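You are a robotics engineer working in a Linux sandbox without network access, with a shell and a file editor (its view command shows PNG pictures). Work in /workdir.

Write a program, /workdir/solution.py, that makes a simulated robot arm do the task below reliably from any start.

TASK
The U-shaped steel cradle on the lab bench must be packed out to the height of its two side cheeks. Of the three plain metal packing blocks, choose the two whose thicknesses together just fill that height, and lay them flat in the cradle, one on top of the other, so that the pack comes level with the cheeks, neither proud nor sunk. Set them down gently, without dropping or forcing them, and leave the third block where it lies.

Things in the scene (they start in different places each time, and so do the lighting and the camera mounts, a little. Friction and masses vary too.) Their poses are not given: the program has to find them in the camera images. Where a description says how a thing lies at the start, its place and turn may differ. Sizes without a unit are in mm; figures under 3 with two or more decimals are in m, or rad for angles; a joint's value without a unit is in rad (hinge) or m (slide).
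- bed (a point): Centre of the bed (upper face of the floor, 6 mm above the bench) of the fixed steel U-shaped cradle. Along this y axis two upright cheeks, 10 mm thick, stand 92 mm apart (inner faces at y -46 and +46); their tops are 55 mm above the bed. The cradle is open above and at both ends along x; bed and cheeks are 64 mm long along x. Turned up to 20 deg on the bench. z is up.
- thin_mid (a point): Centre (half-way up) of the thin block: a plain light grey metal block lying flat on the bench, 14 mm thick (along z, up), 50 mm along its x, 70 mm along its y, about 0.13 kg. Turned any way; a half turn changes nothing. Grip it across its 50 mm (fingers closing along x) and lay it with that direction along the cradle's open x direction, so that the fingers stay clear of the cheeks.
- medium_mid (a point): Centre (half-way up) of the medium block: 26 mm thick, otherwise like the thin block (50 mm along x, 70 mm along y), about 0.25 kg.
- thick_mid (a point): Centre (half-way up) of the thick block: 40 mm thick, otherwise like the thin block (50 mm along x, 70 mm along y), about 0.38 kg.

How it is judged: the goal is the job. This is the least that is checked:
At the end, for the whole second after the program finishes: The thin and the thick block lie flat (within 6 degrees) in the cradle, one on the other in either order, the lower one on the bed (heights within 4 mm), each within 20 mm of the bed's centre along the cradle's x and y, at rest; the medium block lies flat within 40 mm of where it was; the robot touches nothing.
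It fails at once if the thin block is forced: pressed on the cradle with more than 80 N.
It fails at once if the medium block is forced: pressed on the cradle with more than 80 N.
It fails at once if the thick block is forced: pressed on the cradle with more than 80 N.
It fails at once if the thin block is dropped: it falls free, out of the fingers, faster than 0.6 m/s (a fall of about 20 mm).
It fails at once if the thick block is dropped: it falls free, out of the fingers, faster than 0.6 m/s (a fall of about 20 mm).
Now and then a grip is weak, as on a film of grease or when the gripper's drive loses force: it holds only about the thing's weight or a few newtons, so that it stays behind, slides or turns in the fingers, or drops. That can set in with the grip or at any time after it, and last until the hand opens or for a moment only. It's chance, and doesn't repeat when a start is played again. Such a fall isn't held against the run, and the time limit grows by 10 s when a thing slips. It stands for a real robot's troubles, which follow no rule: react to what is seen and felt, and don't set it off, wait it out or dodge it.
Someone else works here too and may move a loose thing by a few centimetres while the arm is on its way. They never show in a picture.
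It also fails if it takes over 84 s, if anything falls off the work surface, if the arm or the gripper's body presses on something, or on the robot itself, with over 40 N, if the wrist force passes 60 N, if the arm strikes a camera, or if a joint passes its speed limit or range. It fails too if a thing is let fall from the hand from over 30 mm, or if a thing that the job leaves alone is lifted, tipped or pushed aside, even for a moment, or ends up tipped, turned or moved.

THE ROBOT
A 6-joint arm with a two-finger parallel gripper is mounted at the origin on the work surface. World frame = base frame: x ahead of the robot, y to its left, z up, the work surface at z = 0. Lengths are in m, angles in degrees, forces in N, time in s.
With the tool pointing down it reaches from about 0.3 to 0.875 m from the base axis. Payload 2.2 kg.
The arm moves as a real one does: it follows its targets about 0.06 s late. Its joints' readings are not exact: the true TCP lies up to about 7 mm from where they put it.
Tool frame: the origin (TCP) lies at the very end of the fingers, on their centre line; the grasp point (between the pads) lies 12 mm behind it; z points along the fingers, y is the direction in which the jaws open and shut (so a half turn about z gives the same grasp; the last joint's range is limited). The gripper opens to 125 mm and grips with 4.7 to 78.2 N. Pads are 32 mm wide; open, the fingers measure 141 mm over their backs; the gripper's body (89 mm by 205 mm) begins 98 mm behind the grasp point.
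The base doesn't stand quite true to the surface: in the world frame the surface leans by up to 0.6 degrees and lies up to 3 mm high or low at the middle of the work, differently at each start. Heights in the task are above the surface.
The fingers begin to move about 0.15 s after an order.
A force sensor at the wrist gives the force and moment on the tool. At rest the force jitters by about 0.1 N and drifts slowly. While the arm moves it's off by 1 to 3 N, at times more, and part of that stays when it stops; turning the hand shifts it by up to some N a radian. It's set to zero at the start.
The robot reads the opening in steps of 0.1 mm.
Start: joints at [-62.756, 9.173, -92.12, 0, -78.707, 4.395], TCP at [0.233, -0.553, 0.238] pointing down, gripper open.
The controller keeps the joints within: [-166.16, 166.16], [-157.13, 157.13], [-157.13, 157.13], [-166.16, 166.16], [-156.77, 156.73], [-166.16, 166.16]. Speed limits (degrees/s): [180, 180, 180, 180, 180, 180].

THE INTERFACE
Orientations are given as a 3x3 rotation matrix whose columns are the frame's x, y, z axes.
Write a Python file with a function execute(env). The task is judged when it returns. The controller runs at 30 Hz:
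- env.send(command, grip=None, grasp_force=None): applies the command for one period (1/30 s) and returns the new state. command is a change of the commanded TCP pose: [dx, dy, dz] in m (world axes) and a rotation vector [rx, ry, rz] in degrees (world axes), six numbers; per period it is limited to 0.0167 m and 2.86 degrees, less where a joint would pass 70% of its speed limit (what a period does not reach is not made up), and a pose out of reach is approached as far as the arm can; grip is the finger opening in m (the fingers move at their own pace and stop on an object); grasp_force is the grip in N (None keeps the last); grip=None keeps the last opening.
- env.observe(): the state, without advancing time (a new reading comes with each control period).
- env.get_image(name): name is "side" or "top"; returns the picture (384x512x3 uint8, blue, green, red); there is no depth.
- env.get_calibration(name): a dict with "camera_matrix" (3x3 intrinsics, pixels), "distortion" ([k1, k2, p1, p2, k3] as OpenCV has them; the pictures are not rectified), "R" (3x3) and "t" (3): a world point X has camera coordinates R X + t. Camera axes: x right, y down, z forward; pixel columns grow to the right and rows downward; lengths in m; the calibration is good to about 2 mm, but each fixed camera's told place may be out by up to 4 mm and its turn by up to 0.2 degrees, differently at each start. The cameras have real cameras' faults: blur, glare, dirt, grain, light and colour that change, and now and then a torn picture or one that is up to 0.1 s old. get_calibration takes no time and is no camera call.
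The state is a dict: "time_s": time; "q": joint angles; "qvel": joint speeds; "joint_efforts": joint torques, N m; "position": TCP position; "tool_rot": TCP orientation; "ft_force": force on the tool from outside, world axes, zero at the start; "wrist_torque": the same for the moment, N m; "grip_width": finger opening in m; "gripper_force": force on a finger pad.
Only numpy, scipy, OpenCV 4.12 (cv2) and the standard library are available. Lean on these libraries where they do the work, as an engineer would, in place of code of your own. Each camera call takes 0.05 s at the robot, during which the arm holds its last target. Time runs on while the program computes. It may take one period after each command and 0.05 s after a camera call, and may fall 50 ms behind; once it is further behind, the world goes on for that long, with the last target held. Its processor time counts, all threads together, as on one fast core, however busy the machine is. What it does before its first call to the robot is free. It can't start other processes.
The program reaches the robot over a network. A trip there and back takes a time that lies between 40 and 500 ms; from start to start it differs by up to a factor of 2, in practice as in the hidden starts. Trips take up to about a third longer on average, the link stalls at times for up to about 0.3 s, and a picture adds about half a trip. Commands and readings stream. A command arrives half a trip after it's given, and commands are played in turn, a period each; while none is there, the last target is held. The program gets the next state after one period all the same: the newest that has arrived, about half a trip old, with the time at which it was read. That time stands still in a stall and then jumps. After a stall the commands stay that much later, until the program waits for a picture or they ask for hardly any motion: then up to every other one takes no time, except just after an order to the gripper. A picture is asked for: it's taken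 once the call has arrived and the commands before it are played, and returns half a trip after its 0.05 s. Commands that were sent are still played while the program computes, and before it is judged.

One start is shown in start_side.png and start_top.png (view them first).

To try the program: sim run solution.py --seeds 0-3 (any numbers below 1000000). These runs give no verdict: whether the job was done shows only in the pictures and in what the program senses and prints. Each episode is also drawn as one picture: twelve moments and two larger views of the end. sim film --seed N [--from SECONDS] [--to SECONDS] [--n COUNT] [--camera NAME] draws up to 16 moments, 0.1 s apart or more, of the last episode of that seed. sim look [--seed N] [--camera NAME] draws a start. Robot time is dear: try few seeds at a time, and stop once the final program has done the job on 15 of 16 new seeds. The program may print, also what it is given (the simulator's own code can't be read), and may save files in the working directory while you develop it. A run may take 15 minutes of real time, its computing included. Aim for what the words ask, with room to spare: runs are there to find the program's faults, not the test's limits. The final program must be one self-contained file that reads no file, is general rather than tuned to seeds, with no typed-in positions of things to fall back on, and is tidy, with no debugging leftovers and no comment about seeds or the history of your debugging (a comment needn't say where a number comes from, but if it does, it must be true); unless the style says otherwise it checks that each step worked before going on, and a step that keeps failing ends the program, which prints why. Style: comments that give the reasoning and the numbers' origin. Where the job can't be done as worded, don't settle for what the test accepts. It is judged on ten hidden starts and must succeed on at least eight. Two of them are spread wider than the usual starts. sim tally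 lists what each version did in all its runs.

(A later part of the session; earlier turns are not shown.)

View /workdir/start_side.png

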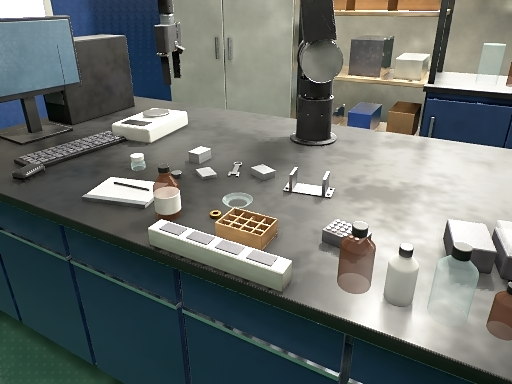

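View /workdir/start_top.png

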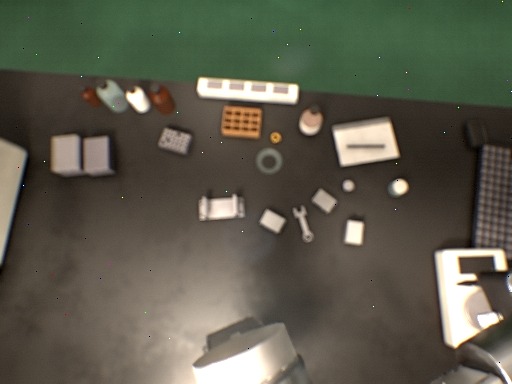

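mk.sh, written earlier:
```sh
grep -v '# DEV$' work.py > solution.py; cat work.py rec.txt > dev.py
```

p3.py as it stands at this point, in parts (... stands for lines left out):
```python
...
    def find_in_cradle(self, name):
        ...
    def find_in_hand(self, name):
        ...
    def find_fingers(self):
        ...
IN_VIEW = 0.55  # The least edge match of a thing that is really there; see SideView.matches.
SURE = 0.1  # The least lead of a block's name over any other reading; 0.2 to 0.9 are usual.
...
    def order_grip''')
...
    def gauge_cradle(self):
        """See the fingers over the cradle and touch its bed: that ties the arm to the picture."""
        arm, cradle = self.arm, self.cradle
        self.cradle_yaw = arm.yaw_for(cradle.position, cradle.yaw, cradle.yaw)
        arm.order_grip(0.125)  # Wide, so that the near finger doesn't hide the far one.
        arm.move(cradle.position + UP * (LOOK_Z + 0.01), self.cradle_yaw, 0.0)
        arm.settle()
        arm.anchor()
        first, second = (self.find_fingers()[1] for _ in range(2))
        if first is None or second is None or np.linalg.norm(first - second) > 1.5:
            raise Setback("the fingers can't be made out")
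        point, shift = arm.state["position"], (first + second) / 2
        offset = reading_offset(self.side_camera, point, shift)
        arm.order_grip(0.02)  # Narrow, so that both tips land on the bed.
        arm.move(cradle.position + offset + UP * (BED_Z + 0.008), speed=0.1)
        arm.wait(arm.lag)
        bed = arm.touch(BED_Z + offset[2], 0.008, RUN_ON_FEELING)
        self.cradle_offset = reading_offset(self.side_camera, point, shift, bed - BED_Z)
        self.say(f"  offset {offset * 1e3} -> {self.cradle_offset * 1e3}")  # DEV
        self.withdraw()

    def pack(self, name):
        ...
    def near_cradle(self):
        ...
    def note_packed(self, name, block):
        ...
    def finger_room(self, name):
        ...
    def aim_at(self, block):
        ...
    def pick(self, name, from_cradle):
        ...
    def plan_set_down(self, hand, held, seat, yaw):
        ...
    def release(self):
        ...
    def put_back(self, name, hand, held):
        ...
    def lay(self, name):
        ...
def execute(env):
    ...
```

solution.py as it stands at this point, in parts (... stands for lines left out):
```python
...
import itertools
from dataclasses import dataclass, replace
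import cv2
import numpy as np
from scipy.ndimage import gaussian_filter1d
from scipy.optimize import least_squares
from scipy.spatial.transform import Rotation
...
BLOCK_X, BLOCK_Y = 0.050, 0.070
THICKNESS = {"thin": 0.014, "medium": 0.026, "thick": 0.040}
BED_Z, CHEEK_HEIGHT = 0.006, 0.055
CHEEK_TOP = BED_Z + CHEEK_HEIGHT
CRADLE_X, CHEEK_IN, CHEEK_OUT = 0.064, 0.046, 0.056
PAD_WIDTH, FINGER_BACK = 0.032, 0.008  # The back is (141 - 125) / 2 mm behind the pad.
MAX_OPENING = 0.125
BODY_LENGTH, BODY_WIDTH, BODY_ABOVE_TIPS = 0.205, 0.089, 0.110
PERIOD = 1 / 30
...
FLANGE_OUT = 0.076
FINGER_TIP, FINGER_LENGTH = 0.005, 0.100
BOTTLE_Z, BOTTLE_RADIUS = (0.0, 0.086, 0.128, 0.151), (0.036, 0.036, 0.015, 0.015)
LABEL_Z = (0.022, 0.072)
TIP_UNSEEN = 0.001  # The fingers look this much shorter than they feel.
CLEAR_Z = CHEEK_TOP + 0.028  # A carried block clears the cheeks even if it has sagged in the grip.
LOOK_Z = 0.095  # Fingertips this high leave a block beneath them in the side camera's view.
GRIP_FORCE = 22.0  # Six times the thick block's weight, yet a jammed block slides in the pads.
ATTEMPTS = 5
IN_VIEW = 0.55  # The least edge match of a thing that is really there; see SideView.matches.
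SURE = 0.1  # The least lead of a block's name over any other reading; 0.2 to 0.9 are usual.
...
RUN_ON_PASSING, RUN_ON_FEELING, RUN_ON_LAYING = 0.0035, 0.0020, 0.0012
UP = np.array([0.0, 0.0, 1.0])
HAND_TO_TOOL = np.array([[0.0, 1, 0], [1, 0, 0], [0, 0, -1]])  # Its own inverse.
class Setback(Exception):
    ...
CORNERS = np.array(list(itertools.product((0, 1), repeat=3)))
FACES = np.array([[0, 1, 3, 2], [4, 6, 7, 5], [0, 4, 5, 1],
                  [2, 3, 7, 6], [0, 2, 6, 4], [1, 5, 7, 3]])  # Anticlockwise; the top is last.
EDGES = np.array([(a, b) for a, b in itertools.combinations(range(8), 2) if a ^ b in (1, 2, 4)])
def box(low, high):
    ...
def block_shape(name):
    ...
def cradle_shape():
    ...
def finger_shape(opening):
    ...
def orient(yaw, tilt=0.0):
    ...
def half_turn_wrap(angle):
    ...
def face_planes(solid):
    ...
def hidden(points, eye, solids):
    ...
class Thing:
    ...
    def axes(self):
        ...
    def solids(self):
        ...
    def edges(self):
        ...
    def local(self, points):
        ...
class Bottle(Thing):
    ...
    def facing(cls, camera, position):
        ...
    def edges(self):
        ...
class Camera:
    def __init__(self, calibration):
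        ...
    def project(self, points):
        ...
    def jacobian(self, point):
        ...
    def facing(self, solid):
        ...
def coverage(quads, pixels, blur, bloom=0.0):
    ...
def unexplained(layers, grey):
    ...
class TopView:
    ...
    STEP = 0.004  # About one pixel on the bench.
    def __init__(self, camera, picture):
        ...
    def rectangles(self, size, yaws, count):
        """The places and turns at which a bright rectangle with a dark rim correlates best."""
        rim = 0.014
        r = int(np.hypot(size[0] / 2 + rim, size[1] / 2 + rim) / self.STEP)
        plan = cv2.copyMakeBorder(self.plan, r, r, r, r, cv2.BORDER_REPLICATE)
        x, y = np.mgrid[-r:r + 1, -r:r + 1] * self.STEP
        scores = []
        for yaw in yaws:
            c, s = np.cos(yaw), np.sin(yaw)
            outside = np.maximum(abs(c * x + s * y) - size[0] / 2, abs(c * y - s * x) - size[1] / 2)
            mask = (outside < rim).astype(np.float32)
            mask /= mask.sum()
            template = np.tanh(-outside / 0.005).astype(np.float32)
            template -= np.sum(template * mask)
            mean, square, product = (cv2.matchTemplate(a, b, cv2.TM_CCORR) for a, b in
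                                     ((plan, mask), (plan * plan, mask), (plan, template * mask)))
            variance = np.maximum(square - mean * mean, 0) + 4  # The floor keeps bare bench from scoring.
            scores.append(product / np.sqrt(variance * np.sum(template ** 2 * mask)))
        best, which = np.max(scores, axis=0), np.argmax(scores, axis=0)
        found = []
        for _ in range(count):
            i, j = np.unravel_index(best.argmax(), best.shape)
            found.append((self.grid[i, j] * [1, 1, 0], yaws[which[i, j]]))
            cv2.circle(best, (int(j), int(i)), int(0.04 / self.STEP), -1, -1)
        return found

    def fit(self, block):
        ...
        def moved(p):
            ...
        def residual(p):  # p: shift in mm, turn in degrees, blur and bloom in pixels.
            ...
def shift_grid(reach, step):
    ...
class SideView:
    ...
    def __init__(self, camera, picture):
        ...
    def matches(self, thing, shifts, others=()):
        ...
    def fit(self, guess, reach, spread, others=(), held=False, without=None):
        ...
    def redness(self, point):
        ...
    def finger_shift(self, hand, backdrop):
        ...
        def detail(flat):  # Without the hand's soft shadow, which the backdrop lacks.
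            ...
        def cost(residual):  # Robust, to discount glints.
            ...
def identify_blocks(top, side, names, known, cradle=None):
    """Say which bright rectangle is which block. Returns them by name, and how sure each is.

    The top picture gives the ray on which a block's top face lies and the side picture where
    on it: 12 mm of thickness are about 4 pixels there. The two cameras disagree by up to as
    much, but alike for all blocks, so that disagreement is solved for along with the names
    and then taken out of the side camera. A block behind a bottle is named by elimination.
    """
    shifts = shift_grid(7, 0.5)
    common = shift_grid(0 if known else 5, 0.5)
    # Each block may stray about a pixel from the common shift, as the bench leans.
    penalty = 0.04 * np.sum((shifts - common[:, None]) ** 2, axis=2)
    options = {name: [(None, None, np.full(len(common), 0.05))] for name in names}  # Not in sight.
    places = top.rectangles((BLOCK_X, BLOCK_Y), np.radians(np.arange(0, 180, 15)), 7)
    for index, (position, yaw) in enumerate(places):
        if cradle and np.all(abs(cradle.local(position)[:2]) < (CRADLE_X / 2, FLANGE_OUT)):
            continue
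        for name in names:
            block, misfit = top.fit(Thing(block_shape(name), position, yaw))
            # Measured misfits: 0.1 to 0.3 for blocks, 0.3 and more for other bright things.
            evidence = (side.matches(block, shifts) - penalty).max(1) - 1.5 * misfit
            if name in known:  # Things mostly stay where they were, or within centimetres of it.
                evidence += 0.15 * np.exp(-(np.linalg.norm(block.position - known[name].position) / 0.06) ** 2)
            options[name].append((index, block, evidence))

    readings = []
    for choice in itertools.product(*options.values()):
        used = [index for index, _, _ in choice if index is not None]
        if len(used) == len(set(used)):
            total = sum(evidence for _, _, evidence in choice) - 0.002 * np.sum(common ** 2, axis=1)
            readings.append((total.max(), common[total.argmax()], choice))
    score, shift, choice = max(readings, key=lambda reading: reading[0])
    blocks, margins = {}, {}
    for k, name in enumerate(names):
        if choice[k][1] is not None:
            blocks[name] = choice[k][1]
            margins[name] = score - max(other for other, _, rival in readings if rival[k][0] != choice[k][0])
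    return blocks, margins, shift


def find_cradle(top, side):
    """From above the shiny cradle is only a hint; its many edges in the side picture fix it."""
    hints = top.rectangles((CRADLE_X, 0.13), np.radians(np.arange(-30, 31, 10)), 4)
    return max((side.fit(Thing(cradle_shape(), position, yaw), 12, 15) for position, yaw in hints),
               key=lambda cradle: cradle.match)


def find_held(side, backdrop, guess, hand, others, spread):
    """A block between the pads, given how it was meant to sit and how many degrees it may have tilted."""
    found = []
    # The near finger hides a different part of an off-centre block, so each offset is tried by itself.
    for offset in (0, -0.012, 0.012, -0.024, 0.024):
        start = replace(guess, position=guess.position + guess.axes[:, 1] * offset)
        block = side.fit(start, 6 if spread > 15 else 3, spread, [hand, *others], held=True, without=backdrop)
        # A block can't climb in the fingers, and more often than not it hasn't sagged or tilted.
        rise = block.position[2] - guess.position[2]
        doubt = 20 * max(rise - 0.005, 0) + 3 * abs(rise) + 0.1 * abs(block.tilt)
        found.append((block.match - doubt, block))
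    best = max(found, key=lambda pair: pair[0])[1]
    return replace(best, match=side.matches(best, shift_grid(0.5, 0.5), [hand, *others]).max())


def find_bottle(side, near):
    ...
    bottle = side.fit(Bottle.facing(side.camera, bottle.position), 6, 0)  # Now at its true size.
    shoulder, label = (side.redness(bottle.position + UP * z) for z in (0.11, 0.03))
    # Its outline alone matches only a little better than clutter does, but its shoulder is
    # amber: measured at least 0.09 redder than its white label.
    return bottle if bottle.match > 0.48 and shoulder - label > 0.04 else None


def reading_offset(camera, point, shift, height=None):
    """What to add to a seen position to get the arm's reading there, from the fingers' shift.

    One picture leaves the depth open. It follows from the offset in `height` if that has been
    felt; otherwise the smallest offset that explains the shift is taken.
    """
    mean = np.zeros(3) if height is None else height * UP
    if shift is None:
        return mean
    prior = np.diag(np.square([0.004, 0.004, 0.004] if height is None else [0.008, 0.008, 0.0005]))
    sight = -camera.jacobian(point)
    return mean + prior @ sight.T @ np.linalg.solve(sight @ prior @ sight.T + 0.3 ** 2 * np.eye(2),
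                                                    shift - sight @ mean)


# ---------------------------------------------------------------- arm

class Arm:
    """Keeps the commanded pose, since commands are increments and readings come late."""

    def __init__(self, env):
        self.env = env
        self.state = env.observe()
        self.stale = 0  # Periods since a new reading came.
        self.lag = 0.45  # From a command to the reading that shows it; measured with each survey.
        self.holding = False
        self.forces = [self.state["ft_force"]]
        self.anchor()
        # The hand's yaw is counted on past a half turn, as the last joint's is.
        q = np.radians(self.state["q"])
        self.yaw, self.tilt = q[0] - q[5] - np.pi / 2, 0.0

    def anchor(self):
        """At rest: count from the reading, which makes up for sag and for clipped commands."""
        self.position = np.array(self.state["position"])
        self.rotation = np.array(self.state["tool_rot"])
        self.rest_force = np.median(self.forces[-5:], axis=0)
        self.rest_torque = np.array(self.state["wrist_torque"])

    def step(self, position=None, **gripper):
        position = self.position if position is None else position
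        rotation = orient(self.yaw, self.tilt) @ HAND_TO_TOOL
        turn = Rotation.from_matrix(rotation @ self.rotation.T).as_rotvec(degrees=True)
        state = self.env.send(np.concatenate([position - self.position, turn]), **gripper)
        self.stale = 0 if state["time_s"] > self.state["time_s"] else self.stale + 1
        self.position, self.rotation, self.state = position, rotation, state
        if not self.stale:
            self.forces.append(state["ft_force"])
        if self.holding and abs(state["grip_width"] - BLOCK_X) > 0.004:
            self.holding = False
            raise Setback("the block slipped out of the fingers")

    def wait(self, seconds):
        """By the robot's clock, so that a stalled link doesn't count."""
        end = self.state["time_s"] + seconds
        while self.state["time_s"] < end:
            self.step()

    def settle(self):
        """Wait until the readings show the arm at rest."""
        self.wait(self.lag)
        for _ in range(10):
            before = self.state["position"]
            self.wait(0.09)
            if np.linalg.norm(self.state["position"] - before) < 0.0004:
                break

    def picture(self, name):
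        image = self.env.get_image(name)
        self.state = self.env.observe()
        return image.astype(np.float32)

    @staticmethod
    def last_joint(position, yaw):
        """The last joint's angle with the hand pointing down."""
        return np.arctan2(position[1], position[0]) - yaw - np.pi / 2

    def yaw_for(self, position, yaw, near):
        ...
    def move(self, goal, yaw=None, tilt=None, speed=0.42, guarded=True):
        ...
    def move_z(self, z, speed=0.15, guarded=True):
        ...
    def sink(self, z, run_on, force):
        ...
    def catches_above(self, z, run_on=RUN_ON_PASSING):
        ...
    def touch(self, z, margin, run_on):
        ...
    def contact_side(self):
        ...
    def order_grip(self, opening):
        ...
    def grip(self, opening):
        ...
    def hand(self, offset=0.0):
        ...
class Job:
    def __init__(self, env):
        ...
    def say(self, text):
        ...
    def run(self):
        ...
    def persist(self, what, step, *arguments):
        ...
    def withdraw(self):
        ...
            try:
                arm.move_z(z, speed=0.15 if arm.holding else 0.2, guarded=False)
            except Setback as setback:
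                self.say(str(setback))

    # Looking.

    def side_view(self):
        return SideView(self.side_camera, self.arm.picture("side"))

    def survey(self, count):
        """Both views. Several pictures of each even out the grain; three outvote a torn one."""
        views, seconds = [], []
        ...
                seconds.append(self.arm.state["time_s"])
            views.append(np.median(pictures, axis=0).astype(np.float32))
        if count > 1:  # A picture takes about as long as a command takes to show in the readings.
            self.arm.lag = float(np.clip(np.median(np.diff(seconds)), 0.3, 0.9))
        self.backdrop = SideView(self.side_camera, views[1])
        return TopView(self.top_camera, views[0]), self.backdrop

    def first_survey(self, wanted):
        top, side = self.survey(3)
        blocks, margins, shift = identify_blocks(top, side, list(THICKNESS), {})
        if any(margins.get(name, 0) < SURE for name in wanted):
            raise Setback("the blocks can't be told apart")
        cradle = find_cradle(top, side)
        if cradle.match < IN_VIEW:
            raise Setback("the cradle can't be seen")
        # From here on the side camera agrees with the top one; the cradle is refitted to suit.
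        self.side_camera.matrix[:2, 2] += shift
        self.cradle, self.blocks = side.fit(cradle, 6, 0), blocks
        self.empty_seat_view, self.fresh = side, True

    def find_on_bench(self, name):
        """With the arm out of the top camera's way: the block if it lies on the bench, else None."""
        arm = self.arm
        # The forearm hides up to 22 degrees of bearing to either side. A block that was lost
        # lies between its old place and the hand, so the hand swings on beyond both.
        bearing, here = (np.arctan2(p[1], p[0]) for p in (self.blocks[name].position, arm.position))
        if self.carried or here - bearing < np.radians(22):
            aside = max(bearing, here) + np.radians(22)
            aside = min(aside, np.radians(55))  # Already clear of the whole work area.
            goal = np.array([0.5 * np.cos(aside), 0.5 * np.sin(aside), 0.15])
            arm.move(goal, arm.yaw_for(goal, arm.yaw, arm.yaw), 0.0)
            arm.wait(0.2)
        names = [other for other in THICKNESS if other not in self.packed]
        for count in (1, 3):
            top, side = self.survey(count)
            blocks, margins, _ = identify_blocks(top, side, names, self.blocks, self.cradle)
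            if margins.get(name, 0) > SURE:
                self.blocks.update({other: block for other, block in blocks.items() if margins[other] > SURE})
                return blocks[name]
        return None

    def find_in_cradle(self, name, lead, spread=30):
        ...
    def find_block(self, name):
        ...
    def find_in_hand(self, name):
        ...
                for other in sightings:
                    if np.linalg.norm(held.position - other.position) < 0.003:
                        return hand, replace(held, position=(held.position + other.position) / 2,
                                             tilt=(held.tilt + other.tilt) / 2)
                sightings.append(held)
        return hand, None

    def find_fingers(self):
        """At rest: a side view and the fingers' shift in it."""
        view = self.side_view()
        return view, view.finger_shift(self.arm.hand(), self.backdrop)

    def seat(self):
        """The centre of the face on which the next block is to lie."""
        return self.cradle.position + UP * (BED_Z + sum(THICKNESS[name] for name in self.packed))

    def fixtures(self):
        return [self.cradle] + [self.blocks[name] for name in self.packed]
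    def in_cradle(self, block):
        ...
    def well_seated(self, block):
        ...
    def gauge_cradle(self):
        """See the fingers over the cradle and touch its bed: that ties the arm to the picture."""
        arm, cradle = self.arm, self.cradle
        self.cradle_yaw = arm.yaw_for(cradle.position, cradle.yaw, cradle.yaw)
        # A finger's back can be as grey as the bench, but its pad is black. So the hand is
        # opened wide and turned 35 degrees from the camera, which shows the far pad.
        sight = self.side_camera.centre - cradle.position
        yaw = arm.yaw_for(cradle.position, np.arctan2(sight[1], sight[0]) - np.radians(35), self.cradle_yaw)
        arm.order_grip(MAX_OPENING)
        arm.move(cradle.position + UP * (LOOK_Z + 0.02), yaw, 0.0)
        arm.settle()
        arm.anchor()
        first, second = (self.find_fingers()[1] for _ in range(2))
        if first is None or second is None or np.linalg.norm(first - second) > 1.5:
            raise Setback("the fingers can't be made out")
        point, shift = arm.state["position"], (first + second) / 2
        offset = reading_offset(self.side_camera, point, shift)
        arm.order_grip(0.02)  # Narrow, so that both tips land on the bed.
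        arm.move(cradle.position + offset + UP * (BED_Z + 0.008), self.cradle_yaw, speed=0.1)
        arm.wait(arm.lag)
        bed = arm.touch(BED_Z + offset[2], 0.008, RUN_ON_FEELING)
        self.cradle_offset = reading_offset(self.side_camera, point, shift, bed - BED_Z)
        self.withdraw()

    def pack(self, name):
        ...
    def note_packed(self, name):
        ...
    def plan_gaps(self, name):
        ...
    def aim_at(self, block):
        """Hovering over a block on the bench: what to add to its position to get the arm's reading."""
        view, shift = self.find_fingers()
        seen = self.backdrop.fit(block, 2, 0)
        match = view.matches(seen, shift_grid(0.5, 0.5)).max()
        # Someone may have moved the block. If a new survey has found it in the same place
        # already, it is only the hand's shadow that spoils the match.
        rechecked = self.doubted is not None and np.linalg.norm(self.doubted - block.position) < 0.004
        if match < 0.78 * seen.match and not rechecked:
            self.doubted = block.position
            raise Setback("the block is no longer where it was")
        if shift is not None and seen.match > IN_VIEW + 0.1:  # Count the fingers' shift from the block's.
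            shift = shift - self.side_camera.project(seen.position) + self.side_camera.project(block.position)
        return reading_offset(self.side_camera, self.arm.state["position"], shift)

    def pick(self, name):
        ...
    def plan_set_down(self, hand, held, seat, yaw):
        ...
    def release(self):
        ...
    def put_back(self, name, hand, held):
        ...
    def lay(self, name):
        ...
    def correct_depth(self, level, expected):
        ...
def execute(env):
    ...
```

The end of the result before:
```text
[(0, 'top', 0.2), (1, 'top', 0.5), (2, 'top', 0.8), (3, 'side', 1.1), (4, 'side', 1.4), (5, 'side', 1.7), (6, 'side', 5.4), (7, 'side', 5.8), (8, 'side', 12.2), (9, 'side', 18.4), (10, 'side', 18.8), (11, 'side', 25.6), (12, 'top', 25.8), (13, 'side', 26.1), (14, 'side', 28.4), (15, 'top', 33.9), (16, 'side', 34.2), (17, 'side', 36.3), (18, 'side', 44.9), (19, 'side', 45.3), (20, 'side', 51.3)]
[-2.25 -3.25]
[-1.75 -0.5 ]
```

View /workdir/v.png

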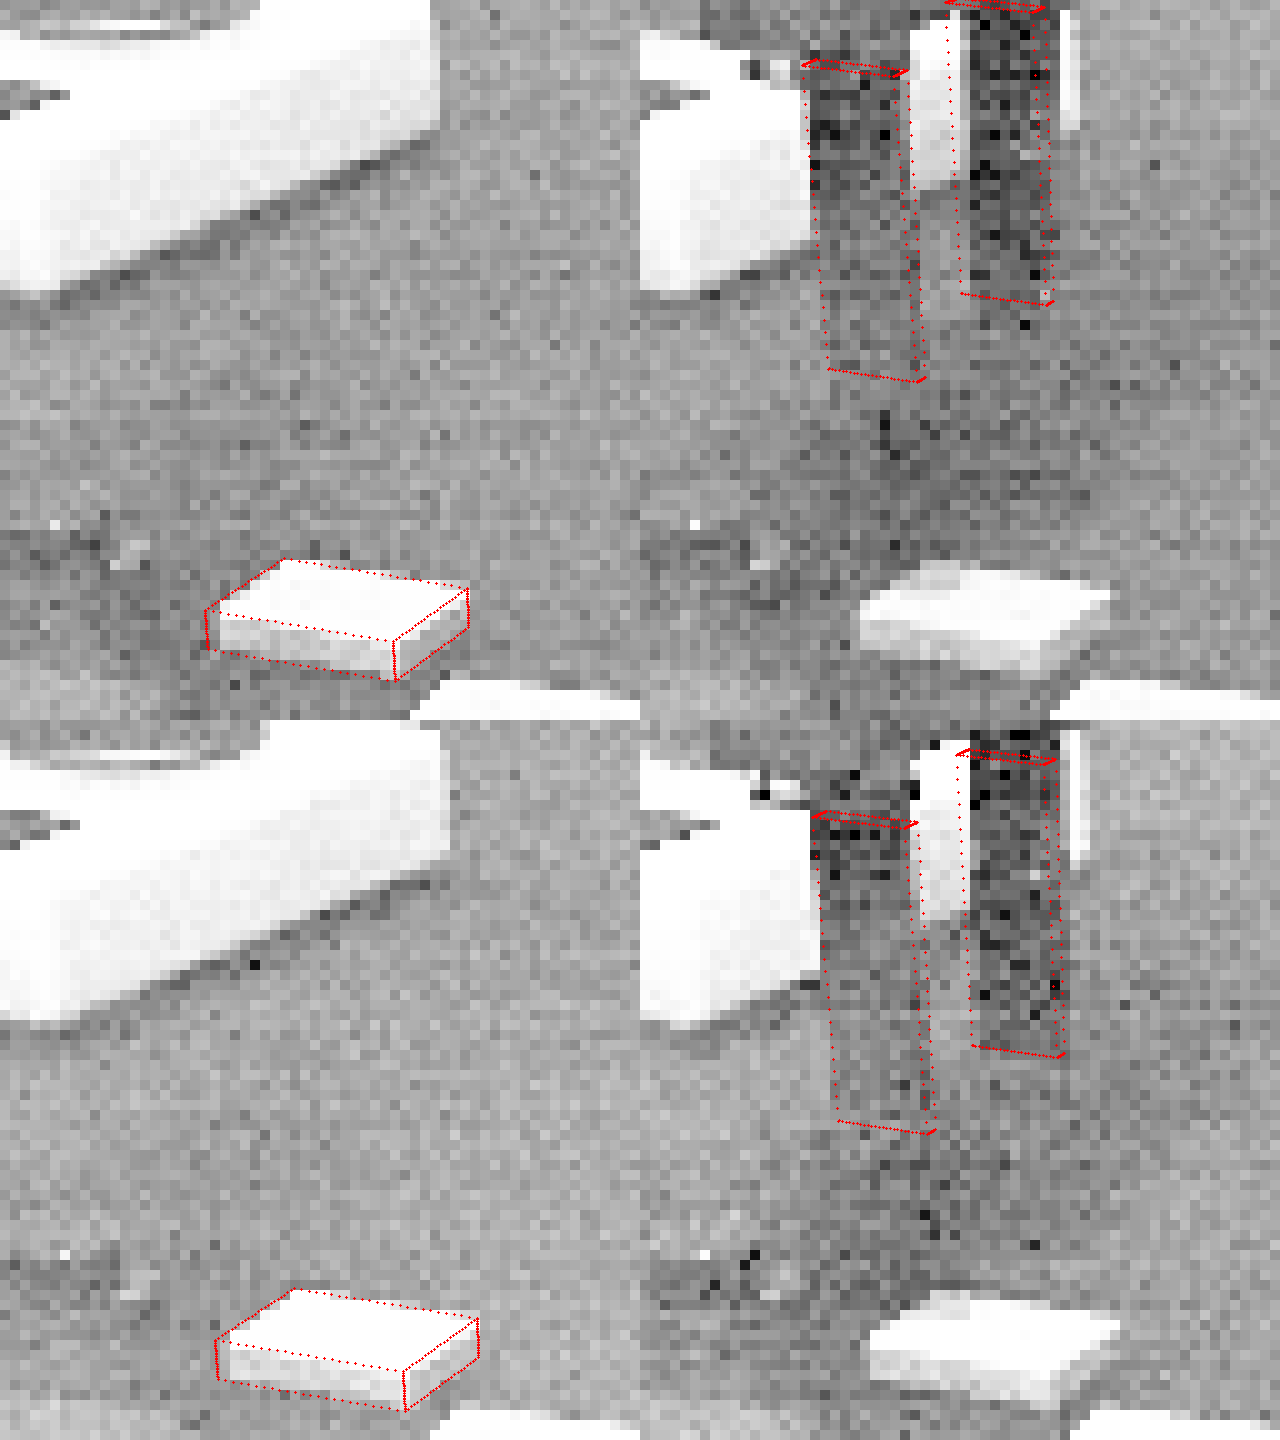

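```bash
cd /workdir; cat > p11.py <<'E'
s=open('work.py').read()
def rep(a,b):
    global s
    assert s.count(a)==1,a
    s=s.replace(a,b)
rep("found.append((self.grid[i, j] * [1, 1, 0], yaws[which[i, j]]))","found.append((self.grid[i, j] * [1, 1, 0], yaws[which[i, j]], best[i, j]))")
rep('''"""The places and turns at which a bright rectangle with a dark rim correlates best."""''','''"""Where a bright rectangle with a dark rim fits best: a list of (position, yaw, correlation)."""''')
rep("for index, (position, yaw) in enumerate(places):","for index, (position, yaw, _) in enumerate(places):")
a=s.index("    hints = top.rectangles((CRADLE_X"); b=s.index("def find_held")
s=s[:a]+'''    hints = top.rectangles((CRADLE_X, 0.13), np.radians(np.arange(-30, 31, 10)), 5)  # Its flanges are dim.
    found = [(side.fit(Thing(cradle_shape(), position, yaw), 12, 15), correlation)
             for position, yaw, correlation in hints]
    return max(found, key=lambda pair: pair[0].match + 0.5 * pair[1])[0]


'''+s[b:]
rep("if cradle.match < IN_VIEW:","if cradle.match < 0.48:  # Steel mirrors the bench: as little as 0.57 has been measured.")
a=s.index("def reading_offset"); b=s.index("# ---------------------------------------------------------------- arm")
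s=s[:a]+'''def reading_offset(camera, point, shift, height, doubt_xy, doubt_z):
    """What to add to a seen position to get the arm's reading there, from the fingers' shift.

    A picture gives two of the three coordinates, to about 0.4 pixels. The third comes from
    weighing them against the expected offset (0, 0, height) with its standard deviations.
    """
    expected = height * UP
    if shift is None:
        return expected
    prior = np.diag(np.square([doubt_xy, doubt_xy, doubt_z]))
    sight = -camera.jacobian(point)
    surprise = np.linalg.solve(sight @ prior @ sight.T + 0.4 ** 2 * np.eye(2), shift - sight @ expected)
    return expected + prior @ sight.T @ surprise


'''+s[b:]
a=s.index("    def side_view(self)"); b=s.index("    def first_survey")
s=s[:a]+'''    def side_view(self, count=1):
        return SideView(self.side_camera, self.arm.picture("side", count))

    def survey(self, count):
        top = TopView(self.top_camera, self.arm.picture("top", count))
        self.backdrop = self.side_view(count)
        return top, self.backdrop

'''+s[b:]
a=s.index("    def picture(self, name)"); b=s.index("    @staticmethod")
s=s[:a]+'''    def picture(self, name, count):
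        """The median of several pictures: two even out the grain, three also outvote a torn one."""
        pictures, times = [], []
        for _ in range(count):
            pictures.append(self.env.get_image(name))
            self.state = self.env.observe()
            times.append(self.state["time_s"])
        # A picture takes about as long as a command takes to show in the readings (measured).
        self.picture_times.extend(np.diff(times))
        if self.picture_times:
            self.lag = max(np.median(self.picture_times), 0.3)
        return np.median(pictures, axis=0).astype(np.float32)

'''+s[b:]
rep('''        self.lag = 0.45  # From a command to the reading that shows it; measured with each survey.
''','''        self.lag = 0.5  # From a command to the reading that shows it, until pictures have timed it.
        self.picture_times = []
''')
a=s.index("    def find_fingers"); b=s.index("    def seat(self)")
s=s[:a]+s[b:]
a=s.index("        first, second = (self.find_fingers"); b=s.index('''        self.say(f"  offset {offset''')
s=s[:a]+'''        shift = self.side_view(3).finger_shift(arm.hand(), self.backdrop)
        if shift is None:
            raise Setback("the fingers can't be made out")
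        point = arm.state["position"]
        # Sight alone gives the bed's height to about 3 mm, so the hand creeps from 12 mm above it.
        offset = reading_offset(self.side_camera, point, shift, 0.0, 0.005, 0.004)
        arm.order_grip(0.02)  # Narrow, so that both tips land on the bed.
        arm.move(cradle.position + offset + UP * (BED_Z + 0.012), self.cradle_yaw, speed=0.1)
        arm.wait(arm.lag)
        bed = arm.touch(BED_Z + offset[2], 0.012, RUN_ON_FEELING)
        # With the height felt, the picture tells the depth. The bench's lean can put that out by centimetres.
        self.cradle_offset = reading_offset(self.side_camera, point, shift, bed - BED_Z, 0.012, 0.0005)
        if np.linalg.norm(self.cradle_offset) > 0.03:
            raise Setback("what was felt doesn't agree with what was seen")
'''+s[b:]
rep('''        view, shift = self.find_fingers()
''','''        view = self.side_view(2)
        shift = view.finger_shift(self.arm.hand(), self.backdrop)
''')
rep('''        return reading_offset(self.side_camera, self.arm.state["position"], shift)
''','''        # The bench here is within a few millimetres of its height at the cradle.
        return reading_offset(self.side_camera, self.arm.state["position"], shift,
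                              self.cradle_offset[2], 0.004, 0.0025)
''')
rep("for count in (1, 3):","for count in (2, 3):")
open('work.py','w').write(s)
E
python3 p11.py; sh mk.sh; sed -n '1,75p;330,2000p' solution.py
```

```text
"""Pack the cradle level with its cheeks: the thick block on the bed, the thin one on top.

Cameras and joint readings can together be out by more than the 11 mm that a block has
to spare on each side between the cheeks. So nothing is placed on absolute positions:
heights are felt, and hand, block and cradle are compared within one camera, the side one,
where its calibration error cancels. The top camera only says where things roughly are.

Lengths are in m and angles in rad. A block's frame has its origin in the middle of its
underside. The hand's frame is upright like a block's: x along the jaws' travel, z up.
"""
import itertools
from dataclasses import dataclass, replace

import cv2
import numpy as np
from scipy.ndimage import gaussian_filter1d
from scipy.optimize import least_squares
from scipy.spatial.transform import Rotation

cv2.setNumThreads(1)  # All threads' time is charged, so more of them gain nothing.

# Sizes from the task.
BLOCK_X, BLOCK_Y = 0.050, 0.070
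THICKNESS = {"thin": 0.014, "medium": 0.026, "thick": 0.040}
BED_Z, CHEEK_HEIGHT = 0.006, 0.055
CHEEK_TOP = BED_Z + CHEEK_HEIGHT
CRADLE_X, CHEEK_IN, CHEEK_OUT = 0.064, 0.046, 0.056
PAD_WIDTH, FINGER_BACK = 0.032, 0.008  # The back is (141 - 125) / 2 mm behind the pad.
MAX_OPENING = 0.125
BODY_LENGTH, BODY_WIDTH, BODY_ABOVE_TIPS = 0.205, 0.089, 0.110
PERIOD = 1 / 30
# Sizes measured in the side camera's pictures.
FLANGE_OUT = 0.076
FINGER_TIP, FINGER_LENGTH = 0.005, 0.100
BOTTLE_Z, BOTTLE_RADIUS = (0.0, 0.086, 0.128, 0.151), (0.036, 0.036, 0.015, 0.015)
LABEL_Z = (0.022, 0.072)
TIP_UNSEEN = 0.001  # The fingers look this much shorter than they feel.

CLEAR_Z = CHEEK_TOP + 0.028  # A carried block clears the cheeks even if it has sagged in the grip.
LOOK_Z = 0.095  # Fingertips this high leave a block beneath them in the side camera's view.
GRIP_FORCE = 22.0  # Six times the thick block's weight, yet a jammed block slides in the pads.
ATTEMPTS = 5
IN_VIEW = 0.55  # The least edge match of a thing that is really there; see SideView.matches.
SURE = 0.1  # The least lead of a block's name over any other reading; 0.2 to 0.9 are usual.

# The arm gives about 1 mm per 9 N (measured on the bench) and runs on for one link delay
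# after a touch. Slow moves are therefore set by the run-on that each can afford.
RUN_ON_PASSING, RUN_ON_FEELING, RUN_ON_LAYING = 0.0035, 0.0020, 0.0012

UP = np.array([0.0, 0.0, 1.0])
HAND_TO_TOOL = np.array([[0.0, 1, 0], [1, 0, 0], [0, 0, -1]])  # Its own inverse.


class Setback(Exception):
    """A step went wrong in a way that another try may cure."""


# ---------------------------------------------------------------- shapes
# A shape is an array of convex solids, each given by the eight corners of a (tapered) box.

CORNERS = np.array(list(itertools.product((0, 1), repeat=3)))
FACES = np.array([[0, 1, 3, 2], [4, 6, 7, 5], [0, 4, 5, 1],
                  [2, 3, 7, 6], [0, 2, 6, 4], [1, 5, 7, 3]])  # Anticlockwise; the top is last.
EDGES = np.array([(a, b) for a, b in itertools.combinations(range(8), 2) if a ^ b in (1, 2, 4)])


def box(low, high):
    return np.where(CORNERS, high, low).astype(float)


def block_shape(name):
    return np.array([box((-BLOCK_X / 2, -BLOCK_Y / 2, 0), (BLOCK_X / 2, BLOCK_Y / 2, THICKNESS[name]))])


def cradle_shape():

    def redness(self, point):
        blue, _, red = cv2.getRectSubPix(self.picture, (9, 7), self.camera.project(point).tolist()).mean((0, 1))
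        return (red - blue) / (red + blue + 10)

    def finger_shift(self, hand, backdrop):
        """By how many pixels the fingers show off their reading, or None if they don't show.

        Edges alone would slide along the fingers. So the fingers are drawn over an earlier
        picture without them, and the drawing that best gives this picture wins.
        """
        reach = 6
        tips = self.camera.project(hand.solids[:, ::2]).reshape(-1, 2)
        low = np.maximum(tips.min(0) - [reach + 4, reach + 6], 0).astype(int)
        high = (tips.max(0) + reach + 4).astype(int)
        window = np.s_[low[1]:high[1], low[0]:high[0]]
        now, before = (cv2.GaussianBlur(view.image, (0, 0), 0.7)[window] for view in (self, backdrop))
        pixels = (np.indices(now.shape)[::-1].reshape(2, -1) + low[:, None]).astype(np.float32)
        near_first = sorted(hand.solids, key=lambda solid: np.linalg.norm(solid.mean(0) - self.camera.centre))
        fingers = [self.camera.project(solid)[self.camera.facing(solid)] for solid in near_first]
        blur_rows, blur_columns = (gaussian_filter1d(np.eye(n, dtype=np.float32), 4, axis=0) for n in now.shape)
        before = (before * np.median((now + 1) / (before + 1))).ravel()  # The light changes.

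        def detail(flat):  # Without the hand's soft shadow, which the backdrop lacks.
            return flat - (blur_rows @ flat.reshape(-1, *now.shape) @ blur_columns.T).reshape(flat.shape)

        change = detail(now.ravel() - before)
        noise = 1.5 + 2 * np.median(abs(change))

        def cost(residual):  # Robust, to discount glints.
            return np.log1p((residual / noise) ** 2).sum(-1)

        shift = np.zeros(2)
        for grid in (shift_grid(reach, 1), shift_grid(1, 0.25)):
            faces, bare = [], 1.0
            for quads in fingers:
                cover = coverage(quads + (shift + grid)[:, None, None], pixels, 0.9)
                faces.append(cover * bare)
                bare = bare * (1 - cover.sum(1, keepdims=True))
            costs = cost(unexplained(detail(np.concatenate(faces, axis=1)), detail(now.ravel() - bare[:, 0] * before)))
            shift = shift + grid[costs.argmin()]
        gain = cost(change) - costs.min()
        return shift if gain > 60 and abs(shift).max() < reach else None


def identify_blocks(top, side, names, known, cradle=None):
    """Say which bright rectangle is which block. Returns them by name, and how sure each is.

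    The top picture gives the ray on which a block's top face lies and the side picture where
    on it: 12 mm of thickness are about 4 pixels there. The two cameras disagree by up to as
    much, but alike for all blocks, so that disagreement is solved for along with the names
    and then taken out of the side camera. A block behind a bottle is named by elimination.
    """
    shifts = shift_grid(7, 0.5)
    common = shift_grid(0 if known else 5, 0.5)
    # Each block may stray about a pixel from the common shift, as the bench leans.
    penalty = 0.04 * np.sum((shifts - common[:, None]) ** 2, axis=2)
    options = {name: [(None, None, np.full(len(common), 0.05))] for name in names}  # Not in sight.
    places = top.rectangles((BLOCK_X, BLOCK_Y), np.radians(np.arange(0, 180, 15)), 7)
    for index, (position, yaw, _) in enumerate(places):
        if cradle and np.all(abs(cradle.local(position)[:2]) < (CRADLE_X / 2, FLANGE_OUT)):
            continue
        for name in names:
            block, misfit = top.fit(Thing(block_shape(name), position, yaw))
            # Measured misfits: 0.1 to 0.3 for blocks, 0.3 and more for other bright things.
            evidence = (side.matches(block, shifts) - penalty).max(1) - 1.5 * misfit
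            if name in known:  # Things mostly stay where they were, or within centimetres of it.
                evidence += 0.15 * np.exp(-(np.linalg.norm(block.position - known[name].position) / 0.06) ** 2)
            options[name].append((index, block, evidence))

    readings = []
    for choice in itertools.product(*options.values()):
        used = [index for index, _, _ in choice if index is not None]
        if len(used) == len(set(used)):
            total = sum(evidence for _, _, evidence in choice) - 0.002 * np.sum(common ** 2, axis=1)
            readings.append((total.max(), common[total.argmax()], choice))
    score, shift, choice = max(readings, key=lambda reading: reading[0])
    blocks, margins = {}, {}
    for k, name in enumerate(names):
        if choice[k][1] is not None:
            blocks[name] = choice[k][1]
            margins[name] = score - max(other for other, _, rival in readings if rival[k][0] != choice[k][0])
    return blocks, margins, shift


def find_cradle(top, side):
    """From above the shiny cradle is only a hint; its many edges in the side picture fix it."""
    hints = top.rectangles((CRADLE_X, 0.13), np.radians(np.arange(-30, 31, 10)), 5)  # Its flanges are dim.
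    found = [(side.fit(Thing(cradle_shape(), position, yaw), 12, 15), correlation)
             for position, yaw, correlation in hints]
    return max(found, key=lambda pair: pair[0].match + 0.5 * pair[1])[0]


def find_held(side, backdrop, guess, hand, others, spread):
    """A block between the pads, given how it was meant to sit and how many degrees it may have tilted."""
    found = []
    # The near finger hides a different part of an off-centre block, so each offset is tried by itself.
    for offset in (0, -0.012, 0.012, -0.024, 0.024):
        start = replace(guess, position=guess.position + guess.axes[:, 1] * offset)
        block = side.fit(start, 6 if spread > 15 else 3, spread, [hand, *others], held=True, without=backdrop)
        # A block can't climb in the fingers, and more often than not it hasn't sagged or tilted.
        rise = block.position[2] - guess.position[2]
        doubt = 20 * max(rise - 0.005, 0) + 3 * abs(rise) + 0.1 * abs(block.tilt)
        found.append((block.match - doubt, block))
    best = max(found, key=lambda pair: pair[0])[1]
    return replace(best, match=side.matches(best, shift_grid(0.5, 0.5), [hand, *others]).max())


def find_bottle(side, near):
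    """The bottle if it stands within some 70 mm of a point, else None."""
    bottle = side.fit(Bottle.facing(side.camera, near), 32, 0)
    bottle = side.fit(Bottle.facing(side.camera, bottle.position), 6, 0)  # Now at its true size.
    shoulder, label = (side.redness(bottle.position + UP * z) for z in (0.11, 0.03))
    # Its outline alone matches only a little better than clutter does, but its shoulder is
    # amber: measured at least 0.09 redder than its white label.
    return bottle if bottle.match > 0.48 and shoulder - label > 0.04 else None


def reading_offset(camera, point, shift, height, doubt_xy, doubt_z):
    """What to add to a seen position to get the arm's reading there, from the fingers' shift.

    A picture gives two of the three coordinates, to about 0.4 pixels. The third comes from
    weighing them against the expected offset (0, 0, height) with its standard deviations.
    """
    expected = height * UP
    if shift is None:
        return expected
    prior = np.diag(np.square([doubt_xy, doubt_xy, doubt_z]))
    sight = -camera.jacobian(point)
    surprise = np.linalg.solve(sight @ prior @ sight.T + 0.4 ** 2 * np.eye(2), shift - sight @ expected)
    return expected + prior @ sight.T @ surprise


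# ---------------------------------------------------------------- arm

class Arm:
    """Keeps the commanded pose, since commands are increments and readings come late."""

    def __init__(self, env):
        self.env = env
        self.state = env.observe()
        self.stale = 0  # Periods since a new reading came.
        self.lag = 0.5  # From a command to the reading that shows it, until pictures have timed it.
        self.picture_times = []
        self.holding = False
        self.forces = [self.state["ft_force"]]
        self.anchor()
        # The hand's yaw is counted on past a half turn, as the last joint's is.
        q = np.radians(self.state["q"])
        self.yaw, self.tilt = q[0] - q[5] - np.pi / 2, 0.0

    def anchor(self):
        """At rest: count from the reading, which makes up for sag and for clipped commands."""
        self.position = np.array(self.state["position"])
        self.rotation = np.array(self.state["tool_rot"])
        self.rest_force = np.median(self.forces[-5:], axis=0)
        self.rest_torque = np.array(self.state["wrist_torque"])

    def step(self, position=None, **gripper):
        position = self.position if position is None else position
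        rotation = orient(self.yaw, self.tilt) @ HAND_TO_TOOL
        turn = Rotation.from_matrix(rotation @ self.rotation.T).as_rotvec(degrees=True)
        state = self.env.send(np.concatenate([position - self.position, turn]), **gripper)
        self.stale = 0 if state["time_s"] > self.state["time_s"] else self.stale + 1
        self.position, self.rotation, self.state = position, rotation, state
        if not self.stale:
            self.forces.append(state["ft_force"])
        if self.holding and abs(state["grip_width"] - BLOCK_X) > 0.004:
            self.holding = False
            raise Setback("the block slipped out of the fingers")

    def wait(self, seconds):
        """By the robot's clock, so that a stalled link doesn't count."""
        end = self.state["time_s"] + seconds
        while self.state["time_s"] < end:
            self.step()

    def settle(self):
        """Wait until the readings show the arm at rest."""
        self.wait(self.lag)
        for _ in range(10):
            before = self.state["position"]
            self.wait(0.09)
            if np.linalg.norm(self.state["position"] - before) < 0.0004:
                break

    def picture(self, name, count):
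        """The median of several pictures: two even out the grain, three also outvote a torn one."""
        pictures, times = [], []
        for _ in range(count):
            pictures.append(self.env.get_image(name))
            self.state = self.env.observe()
            times.append(self.state["time_s"])
        # A picture takes about as long as a command takes to show in the readings (measured).
        self.picture_times.extend(np.diff(times))
        if self.picture_times:
            self.lag = max(np.median(self.picture_times), 0.3)
        return np.median(pictures, axis=0).astype(np.float32)

    @staticmethod
    def last_joint(position, yaw):
        """The last joint's angle with the hand pointing down."""
        return np.arctan2(position[1], position[0]) - yaw - np.pi / 2

    def yaw_for(self, position, yaw, near):
        """Of the half turns that give the same grasp, the nearest within the joint's 166 degrees."""
        yaws = half_turn_wrap(yaw) + np.pi * np.arange(-2, 2)
        yaws = yaws[abs(self.last_joint(position, yaws)) < np.radians(150)]
        return yaws[abs(yaws - near).argmin()]

    def move(self, goal, yaw=None, tilt=None, speed=0.42, guarded=True):
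        """A straight line with soft ends, under the controller's 0.5 m/s, 86 deg/s and 126 deg/s."""
        start, goal = self.position, np.array(goal, float)
        yaws = self.yaw, self.yaw if yaw is None else yaw
        tilts = self.tilt, self.tilt if tilt is None else tilt
        wrist = self.last_joint(goal, yaws[1]) - self.last_joint(start, yaws[0])
        seconds = max(np.linalg.norm(goal - start) / speed, abs(wrist) / np.radians(105),
                      np.hypot(yaws[1] - yaws[0], 2 * (tilts[1] - tilts[0])) / np.radians(80))
        pace = np.convolve(np.ones(int(seconds / PERIOD) + 1), np.hanning(11)[1:-1])
< truncated lines 295-465 >
...                          without=self.empty_seat_view)
        now, before = (view.matches(block, shift_grid(0.5, 0.5), others).max()
                       for view in (self.seat_view, self.empty_seat_view))
        return block if now > max(IN_VIEW, before + lead) else None

    def find_block(self, name):
        """Where a block is now. One that was being carried may have landed in the cradle."""
        block = self.carried and self.find_in_cradle(name, 0.25)
        block = block or self.find_on_bench(name)
        # If it isn't on the bench, less is needed to believe that it is in the cradle.
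        block = block or self.carried and self.find_in_cradle(name, 0.1)
        if not block:
            raise Setback("the block isn't to be seen lying flat")
        self.blocks[name], self.carried = block, False

    def find_in_hand(self, name):
        """At rest over the cradle: the fingers, and the block between them if two pictures agree on it."""
        sightings = []
        for spread in (15, 15, 70, 70):  # Degrees of tilt to search.
            view = self.side_view()
            hand = self.arm.hand(self.cradle_offset)
            guess = Thing(block_shape(name), hand.position - UP * self.grip_height, hand.yaw)
            held = find_held(view, self.empty_seat_view, guess, hand, self.fixtures(), spread)
            if held.match > IN_VIEW:
                for other in sightings:
                    if np.linalg.norm(held.position - other.position) < 0.003:
                        return hand, replace(held, position=(held.position + other.position) / 2,
                                             tilt=(held.tilt + other.tilt) / 2)
                sightings.append(held)
        return hand, None

    def seat(self):
        """The centre of the face on which the next block is to lie."""
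        return self.cradle.position + UP * (BED_Z + sum(THICKNESS[name] for name in self.packed))

    def fixtures(self):
        return [self.cradle] + [self.blocks[name] for name in self.packed]

    def in_cradle(self, block):
        return block.position[2] > BED_Z / 2

    def well_seated(self, block):
        """Whether a block is in the cradle, over the bed and square; the cheeks confine its y."""
        return (self.in_cradle(block) and abs(self.cradle.local(block.position)[0]) < 0.012
                and abs(half_turn_wrap(block.yaw - self.cradle.yaw)) < np.radians(15))

    # Handling.

    def gauge_cradle(self):
        """See the fingers over the cradle and touch its bed: that ties the arm to the picture."""
        arm, cradle = self.arm, self.cradle
        self.cradle_yaw = arm.yaw_for(cradle.position, cradle.yaw, cradle.yaw)
        # A finger's back can be as grey as the bench, but its pad is black. So the hand is
        # opened wide and turned 35 degrees from the camera, which shows the far pad.
        sight = self.side_camera.centre - cradle.position
        yaw = arm.yaw_for(cradle.position, np.arctan2(sight[1], sight[0]) - np.radians(35), self.cradle_yaw)
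        arm.order_grip(MAX_OPENING)
        arm.move(cradle.position + UP * (LOOK_Z + 0.02), yaw, 0.0)
        arm.settle()
        arm.anchor()
        shift = self.side_view(3).finger_shift(arm.hand(), self.backdrop)
        if shift is None:
            raise Setback("the fingers can't be made out")
        point = arm.state["position"]
        # Sight alone gives the bed's height to about 3 mm, so the hand creeps from 12 mm above it.
        offset = reading_offset(self.side_camera, point, shift, 0.0, 0.005, 0.004)
        arm.order_grip(0.02)  # Narrow, so that both tips land on the bed.
        arm.move(cradle.position + offset + UP * (BED_Z + 0.012), self.cradle_yaw, speed=0.1)
        arm.wait(arm.lag)
        bed = arm.touch(BED_Z + offset[2], 0.012, RUN_ON_FEELING)
        # With the height felt, the picture tells the depth. The bench's lean can put that out by centimetres.
        self.cradle_offset = reading_offset(self.side_camera, point, shift, bed - BED_Z, 0.012, 0.0005)
        if np.linalg.norm(self.cradle_offset) > 0.03:
            raise Setback("what was felt doesn't agree with what was seen")
        self.withdraw()

    def pack(self, name):
        """One try at getting a block onto its seat, from wherever the last try left it."""
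        if not self.arm.holding:
            if not self.fresh:
                self.find_block(name)
            self.fresh = False
            if self.well_seated(self.blocks[name]):
                return self.note_packed(name)
            self.pick(name)
        felt_to_seat = self.lay(name)
        block = self.find_in_cradle(name, 0.1, 0 if felt_to_seat else 30)  # If so, it kept the hand's turn.
        if not (self.well_seated(block) if block else felt_to_seat):
            raise Setback("the block doesn't lie as it should")
        if not block:
            self.say(f"the {name} block was felt to seat, but the camera can't confirm it")
        self.blocks[name] = block or Thing(block_shape(name), self.seat(), self.cradle.yaw)
        self.note_packed(name)

    def note_packed(self, name):
        self.packed.append(name)
        self.empty_seat_view, self.carried = self.seat_view, False
        self.say(f"the {name} block is in the cradle")

    def plan_gaps(self, name):
        """The gaps between pad and block on its -x and +x side, and whether the body is then clear."""
        block, room = self.blocks[name], np.ones(2)
        for thing in [self.cradle] + [thing for other, thing in self.blocks.items() if other != name]:
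            ends = block.local(thing.edges)
            points = np.linspace(ends[:, 0], ends[:, 1], 30).reshape(-1, 3)
            x = points[(abs(points[:, 1]) < PAD_WIDTH / 2 + 0.006) & (points[:, 2] > 0.003), 0]
            room = np.minimum(room, [np.min(out, initial=1.0, where=out > 0) for out in (-x, x)])
        room -= BLOCK_X / 2 + FINGER_BACK
        # 14 mm cover the aiming error. Beside a neighbour, the finger goes midway in the room there is.
        gaps = np.clip(room / 2, 0.005, 0.014)

        # If the bottle stands under one end of the gripper's body, the hand keeps away from it
        # by opening lopsidedly; closing then draws the block over to the hand's middle.
        radius = np.interp(BODY_ABOVE_TIPS, BOTTLE_Z, BOTTLE_RADIUS) + 0.010  # With the aiming error.
        for near, sign in enumerate((-1, 1)):
            bottle = find_bottle(self.backdrop, block.position * [1, 1, 0] + block.axes[:, 0] * sign * 0.11)
            if bottle is None:
                continue
            x, y, _ = block.local(bottle.position) * sign
            beside = max(abs(y) - BODY_WIDTH / 2, 0)
            overlap = BODY_LENGTH / 2 + np.sqrt(max(radius ** 2 - beside ** 2, 0)) - x
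            if x > 0 and beside < radius and overlap > (gaps[1 - near] - gaps[near]) / 2:
                gaps[near] = min(gaps[near], 0.010)
                wanted = max(gaps[near] + 2 * overlap, gaps[1 - near])
                gaps[1 - near] = min(wanted, MAX_OPENING - BLOCK_X - gaps[near], max(room[1 - near] - 0.007, 0.005))
                return gaps, gaps[1 - near] == wanted
        return gaps, True

    def aim_at(self, block):
        """Hovering over a block on the bench: what to add to its position to get the arm's reading."""
        view = self.side_view(2)
        shift = view.finger_shift(self.arm.hand(), self.backdrop)
        seen = self.backdrop.fit(block, 2, 0)
        match = view.matches(seen, shift_grid(0.5, 0.5)).max()
        # Someone may have moved the block. If a new survey has found it in the same place
        # already, it is only the hand's shadow that spoils the match.
        rechecked = self.doubted is not None and np.linalg.norm(self.doubted - block.position) < 0.004
        if match < 0.78 * seen.match and not rechecked:
            self.doubted = block.position
            raise Setback("the block is no longer where it was")
        if shift is not None and seen.match > IN_VIEW + 0.1:  # Count the fingers' shift from the block's.
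            shift = shift - self.side_camera.project(seen.position) + self.side_camera.project(block.position)
        # The bench here is within a few millimetres of its height at the cradle.
        return reading_offset(self.side_camera, self.arm.state["position"], shift,
                              self.cradle_offset[2], 0.004, 0.0025)

    def pick(self, name):
        """Grip a block across its 50 mm and lift it clear."""
        arm, block = self.arm, self.blocks[name]
        from_cradle = self.in_cradle(block)
        gaps, body_clear = self.plan_gaps(name)
        base = block.position + block.axes[:, 0] * (gaps[1] - gaps[0]) / 2
        arm.order_grip(BLOCK_X + sum(gaps))
        yaw = arm.yaw_for(base, block.yaw, self.cradle_yaw)
        arm.move([*base[:2], LOOK_Z], yaw, 0.0)
        arm.settle()
        arm.anchor()
        base = base + (self.cradle_offset if from_cradle else self.aim_at(block))

        # At 14 mm the pads cover the thick block's centre of mass and the tips clear flat
        # clutter. The thin block needs all the depth there is, so the bench is felt for first.
        thin = THICKNESS[name] < 0.02
        self.grip_height = 0.003 if thin else 0.014
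        # The hand creeps wherever a finger could land on the block, or the body on the bottle.
        top = base[2] + THICKNESS[name]
        bottle_level = base[2] + BOTTLE_Z[-1] - BODY_ABOVE_TIPS
        arm.move([*base[:2], (top if body_clear else max(top, bottle_level)) + 0.006], speed=0.15)
        if thin and not from_cradle:
            arm.wait(arm.lag)
            bench = arm.touch(base[2], arm.position[2] - base[2], RUN_ON_FEELING)
            caught, base[2] = bench > base[2] + 0.008, bench
        elif body_clear:
            caught = arm.catches_above(top - 0.005)
        else:
            caught = arm.catches_above(base[2] + self.grip_height, RUN_ON_FEELING)
        if caught:
            raise Setback("the hand came down on something")
        arm.move_z(base[2] + self.grip_height, speed=0.04, guarded=not thin)
        if not from_cradle:
            self.pick_spot = base, yaw

        width = arm.grip(0.0)
        if abs(width - BLOCK_X) > 0.003:
            arm.grip(BLOCK_X + sum(gaps))
            raise Setback(f"the fingers closed to {width * 1e3:.0f} mm")
        arm.holding = True  # From here on every step checks that the opening stays the block's.
        arm.move_z(base[2] - block.position[2] + CLEAR_Z + self.grip_height)
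        arm.wait(arm.lag)  # Let a block that stays behind show before setting off.

    def plan_set_down(self, hand, held, seat, yaw):
        """The hand's position and tilt at which the held block comes to rest flat on a seat."""
        if abs(held.tilt) < np.radians(6):  # Within what the picture can tell.
            held = replace(held, tilt=0.0)
        tilt = np.clip(-held.tilt, -np.radians(30), np.radians(30))  # The gripper's body stays clear.
        to_goal = orient(hand.yaw) @ orient(yaw, tilt).T
        corners, tips = ((points.reshape(-1, 3) - hand.position) @ to_goal
                         for points in (held.solids, hand.solids[:, ::2]))
        return seat - [*corners.mean(0)[:2], min(corners[:, 2].min(), tips[:, 2].min())], tilt

    def release(self):
        self.arm.grip(BLOCK_X + 0.02)
        self.withdraw()

    def put_back(self, name, hand, held):
        """Return a block that sits badly in the fingers to where it was picked up."""
        arm, (spot, yaw) = self.arm, self.pick_spot
        if held:
            (goal, tilt), margin = self.plan_set_down(hand, held, spot, yaw), 0.008
        else:  # Unseen, it may hang anything up to 30 mm low.
            goal, tilt, margin = spot + UP * (self.grip_height + 0.015), 0.0, 0.018
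        arm.move_z(arm.position[2] + 0.02)
        arm.move([*goal[:2], arm.position[2]], yaw, tilt, speed=0.3)
        arm.settle()
        arm.anchor()
        arm.touch(goal[2], margin, RUN_ON_FEELING)
        self.release()
        self.blocks[name], self.carried = Thing(block_shape(name), spot * [1, 1, 0], yaw), False

    def lay(self, name):
        """Carry the held block to the cradle and set it down. Returns whether it was felt to seat."""
        arm, across = self.arm, self.cradle.axes[:, 1]
        over = self.cradle.position + self.cradle_offset + UP * (CLEAR_Z + self.grip_height)
        self.carried = True
        arm.move(over, self.cradle_yaw, 0.0, speed=0.35)
        arm.settle()
        arm.anchor()
        hand, held = self.find_in_hand(name)
        # An off-centre or tilted block is allowed for, as long as the fingers still clear the cheeks.
        if not held or abs(hand.local(held.solids[0].mean(0))[1]) + 0.05 * abs(held.tilt) > 0.020:
            self.put_back(name, hand, held)
            raise Setback("the block sat badly in the fingers and was put back")

        seat = self.seat()
        # Aimed dead centre, blocks were measured to land about 3 mm towards the side camera.
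        towards = (self.side_camera.centre - seat) * [1, 1, 0]
        aim = seat + self.cradle_offset + across * self.nudge - 0.003 * towards / np.linalg.norm(towards)
        goal, tilt = self.plan_set_down(hand, held, aim, self.cradle_yaw)
        cheeks = goal[2] + CHEEK_TOP - seat[2]
        arm.move([*goal[:2], cheeks + 0.005], tilt=tilt, speed=0.06)
        if arm.catches_above(cheeks - 0.004):
            self.nudge -= 0.007 * arm.contact_side() * np.sign(across @ orient(arm.yaw)[:, 1])
            raise Setback("the block came down on a cheek")
        level = arm.touch(goal[2], 0.005, RUN_ON_LAYING)
        # A slight tilt makes one end touch early; only the rest of the error is the picture's.
        expected = np.clip(level, goal[2], goal[2] + BLOCK_Y / 2 * abs(held.tilt))
        felt_to_seat = abs(level - expected) < 0.004
        if felt_to_seat and not tilt:
            self.correct_depth(level, expected)
        self.release()
        return felt_to_seat

    def correct_depth(self, level, expected):
        """Use the height at which the held block seated to centre it, and the next one.

        The picture only put the block on a line of sight. Where along that line it was
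        shows now: a block that had to sink further was nearer the camera.
        """
        arm = self.arm
        sight = self.side_camera.centre - self.seat()
        correction = sight * [1, 1, 0] * (level - expected) / sight[2]
        self.cradle_offset = self.cradle_offset + correction
        if np.linalg.norm(correction) > 0.004:
            arm.move_z(level + 0.002, guarded=False)
            arm.move(arm.position + correction, speed=0.02)
            arm.wait(arm.lag)
            arm.touch(level, 0.002, RUN_ON_LAYING)


def execute(env):
    job = Job(env)
    try:
        job.run()
    except Setback as setback:
        job.say(f"giving up: {setback}")
```

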